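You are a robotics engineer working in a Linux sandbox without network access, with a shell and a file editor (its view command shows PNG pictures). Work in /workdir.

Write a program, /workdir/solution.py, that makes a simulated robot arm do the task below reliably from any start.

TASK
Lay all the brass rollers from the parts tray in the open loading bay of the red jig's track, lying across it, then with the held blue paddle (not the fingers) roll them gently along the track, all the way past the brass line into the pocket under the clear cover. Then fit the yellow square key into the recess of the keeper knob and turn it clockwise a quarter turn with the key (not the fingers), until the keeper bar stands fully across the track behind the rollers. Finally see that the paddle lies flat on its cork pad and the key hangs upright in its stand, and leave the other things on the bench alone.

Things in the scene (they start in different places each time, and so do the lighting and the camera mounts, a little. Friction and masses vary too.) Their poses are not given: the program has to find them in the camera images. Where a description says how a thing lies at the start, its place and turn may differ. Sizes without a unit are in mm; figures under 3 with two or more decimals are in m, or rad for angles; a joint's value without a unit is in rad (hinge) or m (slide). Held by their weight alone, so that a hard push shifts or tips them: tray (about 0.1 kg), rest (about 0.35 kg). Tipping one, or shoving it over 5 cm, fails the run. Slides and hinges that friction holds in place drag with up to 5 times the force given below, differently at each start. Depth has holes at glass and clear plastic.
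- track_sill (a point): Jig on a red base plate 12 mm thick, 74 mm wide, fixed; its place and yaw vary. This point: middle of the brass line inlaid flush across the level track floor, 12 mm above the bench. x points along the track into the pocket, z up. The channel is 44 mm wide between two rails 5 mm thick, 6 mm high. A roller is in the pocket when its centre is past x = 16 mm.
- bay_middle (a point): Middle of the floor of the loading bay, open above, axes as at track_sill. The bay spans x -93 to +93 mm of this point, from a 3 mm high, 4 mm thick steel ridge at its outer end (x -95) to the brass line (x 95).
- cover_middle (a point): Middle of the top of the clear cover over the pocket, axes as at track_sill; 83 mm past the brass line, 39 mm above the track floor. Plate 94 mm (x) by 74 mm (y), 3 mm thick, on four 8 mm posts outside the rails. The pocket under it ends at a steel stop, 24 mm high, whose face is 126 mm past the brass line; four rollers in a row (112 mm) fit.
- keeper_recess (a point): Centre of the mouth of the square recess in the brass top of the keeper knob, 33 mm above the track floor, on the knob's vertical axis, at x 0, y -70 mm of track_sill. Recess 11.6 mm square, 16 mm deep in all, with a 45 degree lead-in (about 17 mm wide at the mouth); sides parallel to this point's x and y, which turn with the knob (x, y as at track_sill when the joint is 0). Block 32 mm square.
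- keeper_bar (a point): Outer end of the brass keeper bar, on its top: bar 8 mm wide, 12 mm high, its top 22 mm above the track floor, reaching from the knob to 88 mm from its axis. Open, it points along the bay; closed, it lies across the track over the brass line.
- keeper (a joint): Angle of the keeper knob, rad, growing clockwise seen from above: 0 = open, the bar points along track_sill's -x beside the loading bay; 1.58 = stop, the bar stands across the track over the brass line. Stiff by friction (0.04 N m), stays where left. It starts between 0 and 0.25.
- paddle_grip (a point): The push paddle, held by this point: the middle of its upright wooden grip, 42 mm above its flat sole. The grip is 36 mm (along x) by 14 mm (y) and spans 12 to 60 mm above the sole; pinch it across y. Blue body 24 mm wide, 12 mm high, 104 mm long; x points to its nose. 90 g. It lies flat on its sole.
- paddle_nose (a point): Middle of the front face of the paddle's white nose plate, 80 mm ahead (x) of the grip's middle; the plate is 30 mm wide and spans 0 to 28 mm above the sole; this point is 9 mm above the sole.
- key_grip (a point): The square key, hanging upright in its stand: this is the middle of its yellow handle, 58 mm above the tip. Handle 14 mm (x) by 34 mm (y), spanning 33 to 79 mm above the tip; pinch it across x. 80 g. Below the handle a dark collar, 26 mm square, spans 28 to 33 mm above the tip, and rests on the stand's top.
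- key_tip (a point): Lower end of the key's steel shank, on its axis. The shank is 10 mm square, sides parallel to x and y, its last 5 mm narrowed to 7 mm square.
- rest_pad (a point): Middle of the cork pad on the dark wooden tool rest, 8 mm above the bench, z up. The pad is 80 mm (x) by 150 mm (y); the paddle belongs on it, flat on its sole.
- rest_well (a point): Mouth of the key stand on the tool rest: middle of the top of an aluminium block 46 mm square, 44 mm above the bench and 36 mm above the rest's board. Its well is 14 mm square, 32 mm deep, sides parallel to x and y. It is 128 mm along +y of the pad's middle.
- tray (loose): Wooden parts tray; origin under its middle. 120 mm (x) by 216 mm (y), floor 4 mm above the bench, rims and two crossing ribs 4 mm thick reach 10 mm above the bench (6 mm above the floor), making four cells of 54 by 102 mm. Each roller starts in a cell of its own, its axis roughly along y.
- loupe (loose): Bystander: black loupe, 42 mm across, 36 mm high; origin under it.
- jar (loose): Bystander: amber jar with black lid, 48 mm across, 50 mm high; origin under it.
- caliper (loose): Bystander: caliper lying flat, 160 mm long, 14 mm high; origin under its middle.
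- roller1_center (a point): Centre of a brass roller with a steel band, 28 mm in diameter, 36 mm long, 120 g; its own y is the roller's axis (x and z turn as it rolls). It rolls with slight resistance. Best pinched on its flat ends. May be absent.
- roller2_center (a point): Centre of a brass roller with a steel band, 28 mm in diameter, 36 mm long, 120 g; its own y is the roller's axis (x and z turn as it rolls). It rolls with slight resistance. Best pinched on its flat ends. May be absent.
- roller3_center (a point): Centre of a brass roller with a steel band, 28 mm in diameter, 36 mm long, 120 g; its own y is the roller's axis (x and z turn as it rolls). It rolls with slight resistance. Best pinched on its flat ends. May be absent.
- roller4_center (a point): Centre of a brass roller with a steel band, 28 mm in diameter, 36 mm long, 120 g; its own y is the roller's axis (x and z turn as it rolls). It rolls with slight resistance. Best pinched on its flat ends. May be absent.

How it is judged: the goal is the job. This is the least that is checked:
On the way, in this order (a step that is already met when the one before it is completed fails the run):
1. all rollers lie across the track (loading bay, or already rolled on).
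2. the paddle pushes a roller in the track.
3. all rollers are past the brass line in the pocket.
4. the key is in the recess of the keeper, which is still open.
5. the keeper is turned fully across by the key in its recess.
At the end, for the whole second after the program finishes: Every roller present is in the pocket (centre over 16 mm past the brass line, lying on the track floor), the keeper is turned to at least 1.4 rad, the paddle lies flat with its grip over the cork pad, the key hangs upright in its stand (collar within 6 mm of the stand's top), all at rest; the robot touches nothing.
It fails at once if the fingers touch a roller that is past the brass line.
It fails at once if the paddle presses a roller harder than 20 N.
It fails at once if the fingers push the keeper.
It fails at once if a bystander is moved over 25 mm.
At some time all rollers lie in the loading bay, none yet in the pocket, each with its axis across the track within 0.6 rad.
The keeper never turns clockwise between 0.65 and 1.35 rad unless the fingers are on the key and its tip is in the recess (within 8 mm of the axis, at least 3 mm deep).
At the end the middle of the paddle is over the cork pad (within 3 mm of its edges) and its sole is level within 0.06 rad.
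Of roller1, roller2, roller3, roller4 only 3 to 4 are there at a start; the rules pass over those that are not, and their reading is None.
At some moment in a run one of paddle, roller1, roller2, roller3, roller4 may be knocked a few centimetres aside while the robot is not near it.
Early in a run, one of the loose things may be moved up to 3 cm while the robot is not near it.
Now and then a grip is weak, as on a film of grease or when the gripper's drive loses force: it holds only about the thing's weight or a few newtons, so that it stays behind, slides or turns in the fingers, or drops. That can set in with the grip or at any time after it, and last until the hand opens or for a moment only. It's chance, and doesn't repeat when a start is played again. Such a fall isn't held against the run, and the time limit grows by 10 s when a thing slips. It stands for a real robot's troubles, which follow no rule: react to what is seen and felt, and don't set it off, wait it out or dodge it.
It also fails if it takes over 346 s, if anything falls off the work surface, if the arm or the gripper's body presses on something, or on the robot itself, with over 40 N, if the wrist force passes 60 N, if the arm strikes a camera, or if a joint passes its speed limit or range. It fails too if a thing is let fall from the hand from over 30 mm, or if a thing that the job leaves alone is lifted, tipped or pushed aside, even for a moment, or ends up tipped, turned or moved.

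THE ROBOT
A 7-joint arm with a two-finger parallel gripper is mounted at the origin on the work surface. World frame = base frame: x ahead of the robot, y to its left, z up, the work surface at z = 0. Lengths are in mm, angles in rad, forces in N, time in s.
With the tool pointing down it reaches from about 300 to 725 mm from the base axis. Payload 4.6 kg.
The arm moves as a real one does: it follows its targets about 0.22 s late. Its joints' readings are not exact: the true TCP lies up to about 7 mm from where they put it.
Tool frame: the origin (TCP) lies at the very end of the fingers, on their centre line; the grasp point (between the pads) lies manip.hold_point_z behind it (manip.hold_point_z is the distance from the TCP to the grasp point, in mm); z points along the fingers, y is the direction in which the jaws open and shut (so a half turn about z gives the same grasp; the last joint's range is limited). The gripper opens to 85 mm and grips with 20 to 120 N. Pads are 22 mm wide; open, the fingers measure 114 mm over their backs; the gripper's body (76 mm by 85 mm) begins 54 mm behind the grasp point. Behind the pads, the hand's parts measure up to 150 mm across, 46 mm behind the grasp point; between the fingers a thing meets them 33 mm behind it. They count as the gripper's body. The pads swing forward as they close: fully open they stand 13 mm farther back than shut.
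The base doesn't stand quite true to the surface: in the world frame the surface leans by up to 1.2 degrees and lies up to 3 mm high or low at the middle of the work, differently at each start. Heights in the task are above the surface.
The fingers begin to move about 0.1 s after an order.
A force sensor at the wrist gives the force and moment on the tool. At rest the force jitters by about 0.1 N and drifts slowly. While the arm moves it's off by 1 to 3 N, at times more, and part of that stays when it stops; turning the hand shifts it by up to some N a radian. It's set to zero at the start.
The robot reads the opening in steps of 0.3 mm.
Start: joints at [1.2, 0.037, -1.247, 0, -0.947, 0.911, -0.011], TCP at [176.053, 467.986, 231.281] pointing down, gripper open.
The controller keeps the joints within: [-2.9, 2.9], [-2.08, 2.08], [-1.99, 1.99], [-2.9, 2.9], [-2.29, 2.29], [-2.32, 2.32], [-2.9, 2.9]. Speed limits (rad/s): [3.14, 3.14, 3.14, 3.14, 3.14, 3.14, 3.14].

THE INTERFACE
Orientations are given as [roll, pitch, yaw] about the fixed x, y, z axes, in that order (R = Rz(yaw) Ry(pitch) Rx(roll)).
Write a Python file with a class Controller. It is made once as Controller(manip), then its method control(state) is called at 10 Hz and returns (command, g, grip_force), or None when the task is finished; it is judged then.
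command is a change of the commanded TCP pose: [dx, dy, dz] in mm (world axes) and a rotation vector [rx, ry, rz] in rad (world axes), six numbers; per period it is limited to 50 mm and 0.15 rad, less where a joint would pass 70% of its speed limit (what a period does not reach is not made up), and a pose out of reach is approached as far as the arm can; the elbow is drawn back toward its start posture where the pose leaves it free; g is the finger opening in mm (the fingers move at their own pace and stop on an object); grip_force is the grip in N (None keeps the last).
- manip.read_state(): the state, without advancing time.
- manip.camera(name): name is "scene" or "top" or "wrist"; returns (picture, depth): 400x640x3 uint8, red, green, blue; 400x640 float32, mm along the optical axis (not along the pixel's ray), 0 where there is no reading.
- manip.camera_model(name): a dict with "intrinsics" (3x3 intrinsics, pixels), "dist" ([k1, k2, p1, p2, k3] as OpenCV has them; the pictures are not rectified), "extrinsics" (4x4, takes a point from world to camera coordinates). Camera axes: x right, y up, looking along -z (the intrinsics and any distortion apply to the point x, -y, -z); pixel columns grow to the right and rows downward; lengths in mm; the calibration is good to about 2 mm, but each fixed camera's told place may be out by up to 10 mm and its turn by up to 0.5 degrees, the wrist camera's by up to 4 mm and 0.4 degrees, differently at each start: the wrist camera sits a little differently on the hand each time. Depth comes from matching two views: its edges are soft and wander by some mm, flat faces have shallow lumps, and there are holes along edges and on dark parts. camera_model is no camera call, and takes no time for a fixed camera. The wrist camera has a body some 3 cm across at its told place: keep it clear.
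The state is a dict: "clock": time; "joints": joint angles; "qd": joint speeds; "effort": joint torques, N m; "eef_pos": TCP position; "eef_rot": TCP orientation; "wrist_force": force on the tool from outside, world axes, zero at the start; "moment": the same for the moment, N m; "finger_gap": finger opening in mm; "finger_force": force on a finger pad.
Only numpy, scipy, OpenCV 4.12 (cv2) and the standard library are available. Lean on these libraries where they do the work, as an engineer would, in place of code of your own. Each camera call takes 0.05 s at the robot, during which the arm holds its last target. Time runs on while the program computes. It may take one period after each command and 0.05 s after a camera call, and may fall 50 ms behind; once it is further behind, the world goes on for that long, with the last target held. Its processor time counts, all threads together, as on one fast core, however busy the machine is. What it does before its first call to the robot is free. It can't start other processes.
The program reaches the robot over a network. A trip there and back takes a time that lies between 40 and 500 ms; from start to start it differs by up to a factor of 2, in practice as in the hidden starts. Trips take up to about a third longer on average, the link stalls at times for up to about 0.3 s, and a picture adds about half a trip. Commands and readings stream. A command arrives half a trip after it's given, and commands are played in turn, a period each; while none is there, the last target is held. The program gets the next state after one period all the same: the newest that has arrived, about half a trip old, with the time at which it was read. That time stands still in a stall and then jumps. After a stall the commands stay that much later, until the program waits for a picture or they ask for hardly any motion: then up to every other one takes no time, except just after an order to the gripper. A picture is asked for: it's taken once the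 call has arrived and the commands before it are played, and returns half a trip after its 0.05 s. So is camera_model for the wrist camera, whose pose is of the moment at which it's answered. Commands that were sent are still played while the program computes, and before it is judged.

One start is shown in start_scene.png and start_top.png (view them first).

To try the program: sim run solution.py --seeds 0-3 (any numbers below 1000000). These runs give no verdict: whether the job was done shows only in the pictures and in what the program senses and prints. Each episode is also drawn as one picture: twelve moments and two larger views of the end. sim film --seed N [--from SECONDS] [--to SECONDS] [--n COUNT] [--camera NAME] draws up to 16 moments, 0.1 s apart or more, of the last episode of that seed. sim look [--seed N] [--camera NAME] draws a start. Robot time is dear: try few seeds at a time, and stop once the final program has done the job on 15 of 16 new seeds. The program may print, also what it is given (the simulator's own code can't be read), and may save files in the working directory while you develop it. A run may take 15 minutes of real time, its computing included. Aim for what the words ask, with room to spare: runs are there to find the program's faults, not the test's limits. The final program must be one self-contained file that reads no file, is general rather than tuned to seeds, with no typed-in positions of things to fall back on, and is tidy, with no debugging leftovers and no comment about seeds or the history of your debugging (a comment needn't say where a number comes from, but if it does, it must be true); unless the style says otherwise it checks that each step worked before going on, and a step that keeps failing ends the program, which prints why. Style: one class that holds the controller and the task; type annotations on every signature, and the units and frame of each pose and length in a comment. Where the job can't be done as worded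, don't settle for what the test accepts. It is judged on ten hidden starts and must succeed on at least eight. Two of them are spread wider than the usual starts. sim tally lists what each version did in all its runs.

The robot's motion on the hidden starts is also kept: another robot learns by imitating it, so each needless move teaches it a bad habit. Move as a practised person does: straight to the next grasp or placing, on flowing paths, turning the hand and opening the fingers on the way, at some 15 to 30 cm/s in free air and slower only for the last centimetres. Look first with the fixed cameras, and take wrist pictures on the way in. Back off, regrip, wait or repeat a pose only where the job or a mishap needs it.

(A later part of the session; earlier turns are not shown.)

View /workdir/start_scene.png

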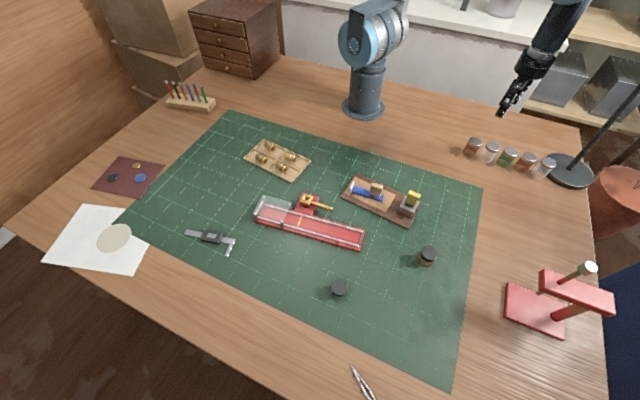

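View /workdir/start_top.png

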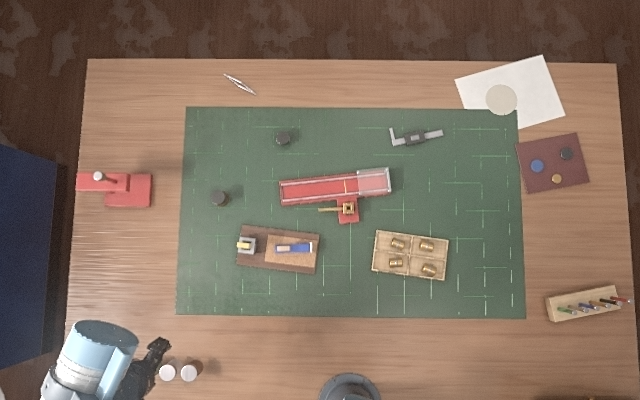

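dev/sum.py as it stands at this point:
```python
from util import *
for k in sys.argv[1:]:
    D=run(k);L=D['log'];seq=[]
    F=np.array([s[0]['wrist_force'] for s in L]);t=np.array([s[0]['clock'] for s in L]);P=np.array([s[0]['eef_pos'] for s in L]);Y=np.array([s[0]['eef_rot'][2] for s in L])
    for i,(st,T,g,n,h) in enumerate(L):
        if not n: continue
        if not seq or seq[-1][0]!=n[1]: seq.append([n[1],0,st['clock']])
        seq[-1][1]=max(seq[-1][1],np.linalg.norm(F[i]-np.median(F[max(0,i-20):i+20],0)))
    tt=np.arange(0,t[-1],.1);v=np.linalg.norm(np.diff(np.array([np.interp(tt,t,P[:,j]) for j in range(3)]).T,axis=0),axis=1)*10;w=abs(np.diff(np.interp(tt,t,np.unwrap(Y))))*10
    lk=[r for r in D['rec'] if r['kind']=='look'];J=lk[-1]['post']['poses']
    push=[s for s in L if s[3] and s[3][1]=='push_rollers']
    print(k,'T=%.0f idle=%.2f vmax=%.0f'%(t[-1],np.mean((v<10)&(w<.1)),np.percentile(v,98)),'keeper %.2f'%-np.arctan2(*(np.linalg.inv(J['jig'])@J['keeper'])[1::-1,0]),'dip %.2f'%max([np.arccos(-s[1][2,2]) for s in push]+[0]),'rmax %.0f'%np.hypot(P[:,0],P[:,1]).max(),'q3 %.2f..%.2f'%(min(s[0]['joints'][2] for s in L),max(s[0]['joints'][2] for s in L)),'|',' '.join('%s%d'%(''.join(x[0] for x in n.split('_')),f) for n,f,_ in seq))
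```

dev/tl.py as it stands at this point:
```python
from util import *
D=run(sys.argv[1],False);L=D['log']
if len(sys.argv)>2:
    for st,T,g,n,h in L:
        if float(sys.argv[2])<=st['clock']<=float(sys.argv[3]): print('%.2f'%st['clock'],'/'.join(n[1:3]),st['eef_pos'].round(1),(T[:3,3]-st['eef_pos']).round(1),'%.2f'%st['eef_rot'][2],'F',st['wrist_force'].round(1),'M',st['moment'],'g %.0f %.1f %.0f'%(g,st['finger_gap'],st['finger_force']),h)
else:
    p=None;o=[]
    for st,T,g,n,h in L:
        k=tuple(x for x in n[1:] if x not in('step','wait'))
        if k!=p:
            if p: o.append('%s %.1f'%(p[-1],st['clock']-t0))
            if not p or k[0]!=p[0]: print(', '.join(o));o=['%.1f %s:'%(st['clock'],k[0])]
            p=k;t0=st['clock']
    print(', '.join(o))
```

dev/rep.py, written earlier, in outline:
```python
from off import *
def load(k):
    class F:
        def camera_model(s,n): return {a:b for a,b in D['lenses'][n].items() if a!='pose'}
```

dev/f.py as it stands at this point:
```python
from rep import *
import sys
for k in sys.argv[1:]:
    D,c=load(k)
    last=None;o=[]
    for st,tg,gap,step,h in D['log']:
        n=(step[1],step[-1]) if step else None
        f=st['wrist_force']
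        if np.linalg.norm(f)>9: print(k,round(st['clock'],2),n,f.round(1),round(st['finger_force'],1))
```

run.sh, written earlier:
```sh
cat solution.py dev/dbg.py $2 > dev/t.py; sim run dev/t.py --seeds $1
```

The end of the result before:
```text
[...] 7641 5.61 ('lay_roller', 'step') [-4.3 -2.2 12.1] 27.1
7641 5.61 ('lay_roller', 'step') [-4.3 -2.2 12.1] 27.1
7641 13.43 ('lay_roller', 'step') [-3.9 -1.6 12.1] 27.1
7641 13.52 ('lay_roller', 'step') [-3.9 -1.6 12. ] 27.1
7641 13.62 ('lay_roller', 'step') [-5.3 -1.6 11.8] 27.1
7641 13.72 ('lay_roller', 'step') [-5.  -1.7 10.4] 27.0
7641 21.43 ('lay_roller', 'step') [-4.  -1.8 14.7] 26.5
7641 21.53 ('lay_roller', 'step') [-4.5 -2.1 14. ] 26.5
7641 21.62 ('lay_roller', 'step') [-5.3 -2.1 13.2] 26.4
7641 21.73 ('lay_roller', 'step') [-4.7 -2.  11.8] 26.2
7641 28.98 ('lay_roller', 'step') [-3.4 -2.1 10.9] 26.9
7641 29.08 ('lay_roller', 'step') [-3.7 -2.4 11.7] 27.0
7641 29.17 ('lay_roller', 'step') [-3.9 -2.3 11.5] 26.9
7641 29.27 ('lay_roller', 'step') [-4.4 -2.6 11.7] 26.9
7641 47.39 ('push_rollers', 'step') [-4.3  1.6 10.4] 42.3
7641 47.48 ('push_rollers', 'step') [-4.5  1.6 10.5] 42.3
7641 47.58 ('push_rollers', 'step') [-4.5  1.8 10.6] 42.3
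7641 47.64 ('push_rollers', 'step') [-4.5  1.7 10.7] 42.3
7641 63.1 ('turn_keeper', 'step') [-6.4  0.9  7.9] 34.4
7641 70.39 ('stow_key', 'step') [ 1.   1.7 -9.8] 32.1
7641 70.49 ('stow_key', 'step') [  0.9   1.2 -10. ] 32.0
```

```bash
cd /workdir && cat > dev/jam.py <<'EOF'

_Dbg=Controller
class Controller(_Dbg):
    done=set()
    def _carry_over(s,pose,standoff,place,sink=True):
        v=yield from super()._carry_over(pose,standoff,place,sink)
        k=(s.holding,place)
        if k not in s.done and k!=('paddle','jig'):
            s.done.add(k); s.held=s._pose((0,0,-6.))@s.held; print('JAM',k,round(s.state['clock'],1))
        return v
EOF
sh run.sh 24-24 dev/jam.py
```

```text
seed 24: stopped at 53.53 s: the force at the wrist passed 60 N (53.53 s, 0.61 s of it while the program computed)
  peaks (forces smoothed over 0.04 s; joint_speed as a share of its limit): {'wrist_N': 60.97, 'joint_speed': 0.59}
  printed:
    log 7641
    JAM ('roller', 'jig') 8.3
    44.0 s, push rollers: the hand ran into something
    JAM ('paddle', 'rest') 52.3
seed 24 drawn, picture: /workdir/pics/film_50_24.png
1 run
```

```bash
cd /workdir && python3 dev/sum.py 7641; python3 dev/tl.py 7641; cd dev; cat > f.py <<'EOF'
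from rep import *
import sys
k=sys.argv[1];D,c=load(k)
for a,b in zip(sys.argv[2::2],sys.argv[3::2]):
  for st,tg,gap,step,h in D['log']:
    if float(a)<=st['clock']<=float(b): print(round(st['clock'],2),step[1:] if step else None,st['wrist_force'].round(1),round(st['finger_force'],1),st['finger_gap'],st['eef_pos'].round(1),tg[:3,3].round(1))
  print()
EOF
python3 f.py 7641 9 10.6 41 45 52.3 54; cd ..; python3 dev/rep.py 7641:7,8,9,10 -o
```

View /workdir/pics/m.png

```text
7641 T=53 idle=0.25 vmax=277 keeper 0.08 dip 0.04 rmax 728 q3 -1.84..-0.69 | fr2 lr47 fr46 lr18 fr25 lr12 fr2 lr14 fp2 pr19 sp35

0.0 fetch_roller:, glide 3.3, settle 0.5, glide 1.1, settle 0.3, grasp 0.5
5.7 lay_roller:, glide 1.7, settle 0.6, glide 1.2, settle 1.5, release 0.2
10.9 fetch_roller:, glide 1.6, settle 0.4, glide 1.0, settle 0.2, grasp 0.4
14.5 lay_roller:, glide 1.7, settle 0.6, glide 1.0, settle 0.3, release 0.2
18.3 fetch_roller:, glide 1.8, settle 1.5, glide 1.0, settle 0.3, grasp 0.4
23.3 lay_roller:, glide 1.9, settle 0.5, glide 0.9, settle 0.3, release 0.2
27.2 fetch_roller:, glide 1.9, settle 0.6, glide 1.3, settle 0.3, grasp 0.4
31.8 lay_roller:, glide 2.2, settle 0.5, glide 1.0, settle 0.3, release 0.2
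36.0 fetch_paddle:, glide 1.4, settle 0.4, glide 1.1, settle 0.3, grasp 0.5
39.7 push_rollers:, glide 1.5, settle 0.5, glide 1.6, settle 0.6, glide 0.6, glide 4.6, settle 0.4
49.6 stow_paddle:, glide 2.0, settle 0.3, glide 0.9
9.08 ['lay_roller', 'set_down', 'glide', 'step'] [ 2.9  0.  -1.5] 25.7 35.511 [675.4  68.2  58.2] [679.8  65.2  23.9]
9.18 ['lay_roller', 'set_down', 'settle', 'step'] [ 3.3  0.5 -1.4] 25.7 35.511 [677.8  66.5  46. ] [679.8  65.2  23.9]
9.26 ['lay_roller', 'set_down', 'settle', 'step'] [ 3.1 -0.4 -1.2] 25.7 35.511 [678.6  65.9  39.1] [679.8  65.2  23.9]
9.38 ['lay_roller', 'set_down', 'settle', 'step'] [ 2.6  0.4 -0.8] 25.7 35.511 [679.5  65.5  31.5] [679.8  65.2  23.9]
9.47 ['lay_roller', 'set_down', 'settle', 'step'] [-5.2 -1.3 40.7] 30.9 35.511 [679.8  65.5  28. ] [679.8  65.2  23.9]
9.54 ['lay_roller', 'set_down', 'settle', 'step'] [-5.2 -1.  33.3] 29.8 35.511 [680.3  65.5  28.1] [679.8  65.2  23.9]
9.68 ['lay_roller', 'set_down', 'settle', 'step'] [-8.1 -1.1 44.5] 31.1 35.511 [681.1  65.5  28. ] [679.8  65.2  23.9]
9.78 ['lay_roller', 'set_down', 'settle', 'step'] [-8.3 -1.  45.9] 31.3 35.511 [681.4  65.5  28. ] [679.8  65.2  23.9]
9.87 ['lay_roller', 'set_down', 'settle', 'step'] [-8.4 -0.8 46. ] 31.3 35.511 [681.6  65.5  28. ] [679.8  65.2  23.9]
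9.98 ['lay_roller', 'set_down', 'settle', 'step'] [-8.3 -0.9 45.9] 31.3 35.511 [681.9  65.5  28. ] [679.8  65.2  23.9]
10.08 ['lay_roller', 'set_down', 'settle', 'step'] [-8.4 -1.  46. ] 31.3 35.511 [682.   65.6  28. ] [679.8  65.2  23.9]
10.18 ['lay_roller', 'set_down', 'settle', 'step'] [-8.4 -0.8 46. ] 31.3 35.511 [682.   65.6  28. ] [679.8  65.2  23.9]
10.25 ['lay_roller', 'set_down', 'settle', 'step'] [-8.1 -1.  46.1] 31.3 35.511 [682.   65.6  28. ] [679.8  65.2  23.9]
10.37 ['lay_roller', 'set_down', 'settle', 'step'] [-8.2 -1.2 46. ] 31.3 35.511 [682.   65.6  28. ] [679.8  65.2  23.9]
10.48 ['lay_roller', 'set_down', 'settle', 'step'] [-8.4 -0.9 46. ] 31.3 35.511 [682.   65.6  28. ] [679.8  65.2  23.9]
10.57 ['lay_roller', 'set_down', 'settle', 'step'] [-8.4 -1.2 45.8] 31.3 35.511 [682.   65.5  28. ] [679.8  65.2  23.9]

41.03 ['push_rollers', 'carry_over', 'carry_over', 'travel', 'glide', 'step'] [ 2.9  0.9 -0.6] 40.8 13.616999999999999 [600.9 246.5 148.4] [674.6 259.7 115. ]
41.13 ['push_rollers', 'carry_over', 'carry_over', 'travel', 'glide', 'step'] [ 3.1  0.9 -1.6] 40.8 13.616999999999999 [626.7 251.2 147.8] [674.7 259.8 111.7]
41.23 ['push_rollers', 'carry_over', 'carry_over', 'look', 'settle', 'step'] [3.2 0.1 0.2] 40.8 13.616999999999999 [647.7 254.9 144. ] [674.7 259.8 111.7]
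41.33 ['push_rollers', 'carry_over', 'carry_over', 'look', 'settle', 'step'] [ 4.4  0.4 -0.6] 40.8 13.616999999999999 [662.4 257.4 135. ] [674.7 259.8 111.7]
41.43 ['push_rollers', 'carry_over', 'carry_over', 'look', 'settle', 'step'] [ 3.7  0.7 -0.7] 40.8 13.616999999999999 [669.5 258.6 124.4] [674.7 259.8 111.7]
41.53 ['push_rollers', 'carry_over', 'carry_over', 'look', 'settle', 'step'] [ 3.4 -0.2 -1.1] 40.8 13.616999999999999 [671.7 259.  117.6] [674.7 259.8 111.7]
41.62 ['push_rollers', 'carry_over', 'carry_over', 'look', 'settle', 'step'] [ 3.1  0.3 -0.8] 40.8 13.616999999999999 [673.1 259.4 114.7] [674.7 259.8 111.7]
41.73 ['push_rollers', 'glide', 'step'] [ 2.6  0.5 -1.2] 40.8 13.616999999999999 [673.9 259.7 113.2] [675.  259.9 108.5]
42.18 ['push_rollers', 'glide', 'step'] [ 2.9  0.3 -1. ] 40.8 13.616999999999999 [674.8 259.8 112.1] [676.  260.5  99. ]
42.28 ['push_rollers', 'glide', 'step'] [ 2.8  0.2 -0.9] 40.8 13.616999999999999 [674.8 259.9 112.1] [677.4 261.3  83.2]
42.38 ['push_rollers', 'glide', 'step'] [ 2.7  0.5 -0.7] 40.8 13.616999999999999 [674.9 259.9 111.9] [678.2 261.8  69. ]
42.46 ['push_rollers', 'glide', 'step'] [ 3.   0.5 -0.8] 40.7 13.616999999999999 [675.2 260.  110.4] [678.5 261.9  61.2]
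42.58 ['push_rollers', 'glide', 'step'] [ 2.9 -0.2 -0.3] 24.9 13.616999999999999 [676.  260.4 102.8] [678.6 262.   56.5]
42.67 ['push_rollers', 'glide', 'step'] [ 2.6  0.7 -0.1] 24.9 13.616999999999999 [676.8 260.9  92.4] [678.7 262.   53.5]
42.78 ['push_rollers', 'glide', 'step'] [ 2.3  0.4 -1. ] 24.9 13.616999999999999 [677.4 261.4  78.6] [678.7 258.8  53.4]
42.88 ['push_rollers', 'glide', 'step'] [ 2.9  1.  -1.5] 24.9 13.616999999999999 [677.8 261.6  68.5] [678.8 253.5  53.3]
42.96 ['push_rollers', 'glide', 'step'] [ 2.1  0.6 -1.3] 46.5 13.35 [678.1 261.8  63. ] [678.8 248.1  53.2]
43.04 ['push_rollers', 'glide', 'step'] [ 2.4  1.2 -1.3] 46.5 13.35 [678.4 261.9  58.7] [678.9 242.7  53.1]
43.18 ['push_rollers', 'glide', 'step'] [ 2.2  3.  13.7] 49.0 13.35 [679.6 260.5  56.1] [678.8 253.5  53.3]
43.24 ['push_rollers', 'glide', 'step'] [ 1.6  3.4 18.8] 49.9 13.35 [680.3 259.   55.9] [678.7 262.   53.5]
43.38 ['push_rollers', 'glide', 'settle', 'step'] [ 2.6  3.5 18.6] 49.8 13.35 [680.9 254.8  55.6] [678.7 262.   53.5]
43.48 ['push_rollers', 'glide', 'settle', 'step'] [ 3.2  2.8 17.5] 49.6 13.35 [681.  250.4  55.3] [678.7 262.   53.5]
43.58 ['push_rollers', 'glide', 'settle', 'step'] [ 2.6 -4.4 11.8] 48.7 13.35 [680.9 249.3  55. ] [678.7 262.   53.5]
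43.67 ['push_rollers', 'glide', 'settle', 'step'] [ 2.7 -3.8 13.2] 49.0 13.35 [680.1 252.5  54.2] [678.7 262.   53.5]
43.77 ['push_rollers', 'glide', 'settle', 'step'] [ 2.9 -3.3 11.7] 48.8 13.35 [679.8 257.2  53.9] [678.7 262.   53.5]
43.85 ['push_rollers', 'glide', 'settle', 'step'] [ 2.7 -3.7 12. ] 48.9 13.35 [679.7 259.2  54. ] [678.7 262.   53.5]
43.97 ['push_rollers', 'carry_over', 'carry_over', 'travel', 'glide', 'step'] [ 2.5 -3.3 11.4] 48.9 13.35 [679.7 260.6  54.1] [678.6 262.   56.6]
44.08 ['push_rollers', 'carry_over', 'carry_over', 'travel', 'glide', 'step'] [ 2.6 -3.4 11.7] 48.9 13.35 [679.7 261.   54.1] [678.3 261.8  65.9]
44.16 ['push_rollers', 'carry_over', 'carry_over', 'travel', 'glide', 'step'] [ 2.1 -3.9 11.7] 48.9 13.35 [679.8 261.1  54.1] [677.9 261.6  81.4]
44.27 ['push_rollers', 'carry_over', 'carry_over', 'travel', 'glide', 'step'] [ 1.8 -3.9 11.4] 48.8 13.35 [679.8 261.2  54.1] [677.4 261.3  97. ]
44.38 ['push_rollers', 'carry_over', 'carry_over', 'travel', 'glide', 'step'] [ 3.  -1.   3.3] 47.7 13.35 [679.9 261.3  54.6] [677.2 261.1 106.3]
44.47 ['push_rollers', 'carry_over', 'carry_over', 'travel', 'glide', 'step'] [ 3.   0.6 -1.4] 47.0 13.35 [678.9 261.3  56.4] [677.1 261.1 109.4]
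44.58 ['push_rollers', 'glide', 'step'] [ 2.9  0.4 -1.7] 47.0 13.35 [678.1 261.4  66.3] [677.1 259.9 106.6]

52.35 ['stow_paddle', 'set_down', 'glide', 'step'] [ 2.6  0.4 -1. ] 46.9 13.35 [497.3 218.7  86.4] [497.7 218.4  72.4]
52.47 ['stow_paddle', 'set_down', 'glide', 'step'] [ 2.8  0.3 -1.1] 46.9 13.35 [497.3 218.7  85.2] [498.2 218.2  58.3]
52.57 ['stow_paddle', 'set_down', 'glide', 'step'] [ 2.7  0.4 -0.7] 46.9 13.35 [497.4 218.8  84.2] [498.5 218.4  48.1]
52.67 ['stow_paddle', 'set_down', 'glide', 'step'] [ 2.5 -0.1 -0.2] 46.9 13.35 [497.6 218.9  81.3] [498.6 218.5  43.4]
52.76 ['stow_paddle', 'set_down', 'glide', 'step'] [ 2.7  0.4 -0.2] 46.9 13.35 [497.8 218.8  75.1] [498.7 218.5  39.7]
52.85 ['stow_paddle', 'set_down', 'glide', 'step'] [ 3.3  0.2 -0.7] 46.9 13.35 [498.1 218.4  65.9] [498.8 218.6  37.2]
52.88 ['stow_paddle', 'set_down', 'settle', 'step'] [ 2.8 -0.1 -0.7] 46.9 13.35 [498.2 218.3  63.2] [498.8 218.6  37.2]
52.88 ['stow_paddle', 'set_down', 'settle', 'step'] [ 2.8 -0.1 -0.7] 46.9 13.35 [498.2 218.3  63.2] [498.8 218.6  37.2]
53.17 ['stow_paddle', 'set_down', 'settle', 'step'] [ 3.   0.1 -1.4] 46.9 13.35 [498.5 218.4  43.3] [498.8 218.6  37.2]
53.26 ['stow_paddle', 'set_down', 'settle', 'step'] [2.7 0.4 0.5] 47.1 13.35 [498.6 218.5  41.4] [498.8 218.6  37.2]
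53.37 ['stow_paddle', 'set_down', 'settle', 'step'] [-6.1 -4.2 33.9] 52.0 13.35 [498.8 218.5  41.1] [498.8 218.6  37.2]

7641 7 34.8 lay_roller cpu 0.08 knob [609.94  15.92  49.9 ] [  0. -70.] 0.083 bbb {} held [-0.8   0.    0.35] 
7641 8 38.1 fetch_paddle cpu 0.07 knob [609.91  15.79  52.84] [ -0. -70.] 0.083 bbbb {}   
7641 9 42.0 push_rollers cpu 0.07 knob [611.41  16.65  50.13] [ -0. -70.] 0.083 bbbb {} held [-0.07  0.    0.81] -0.004
7641 10 44.9 push_rollers cpu 0.06 knob [610.36  16.88  50.18] [  0. -70.] 0.083 bbbb {} held [-1.32 -0.    2.33] 0.036
```

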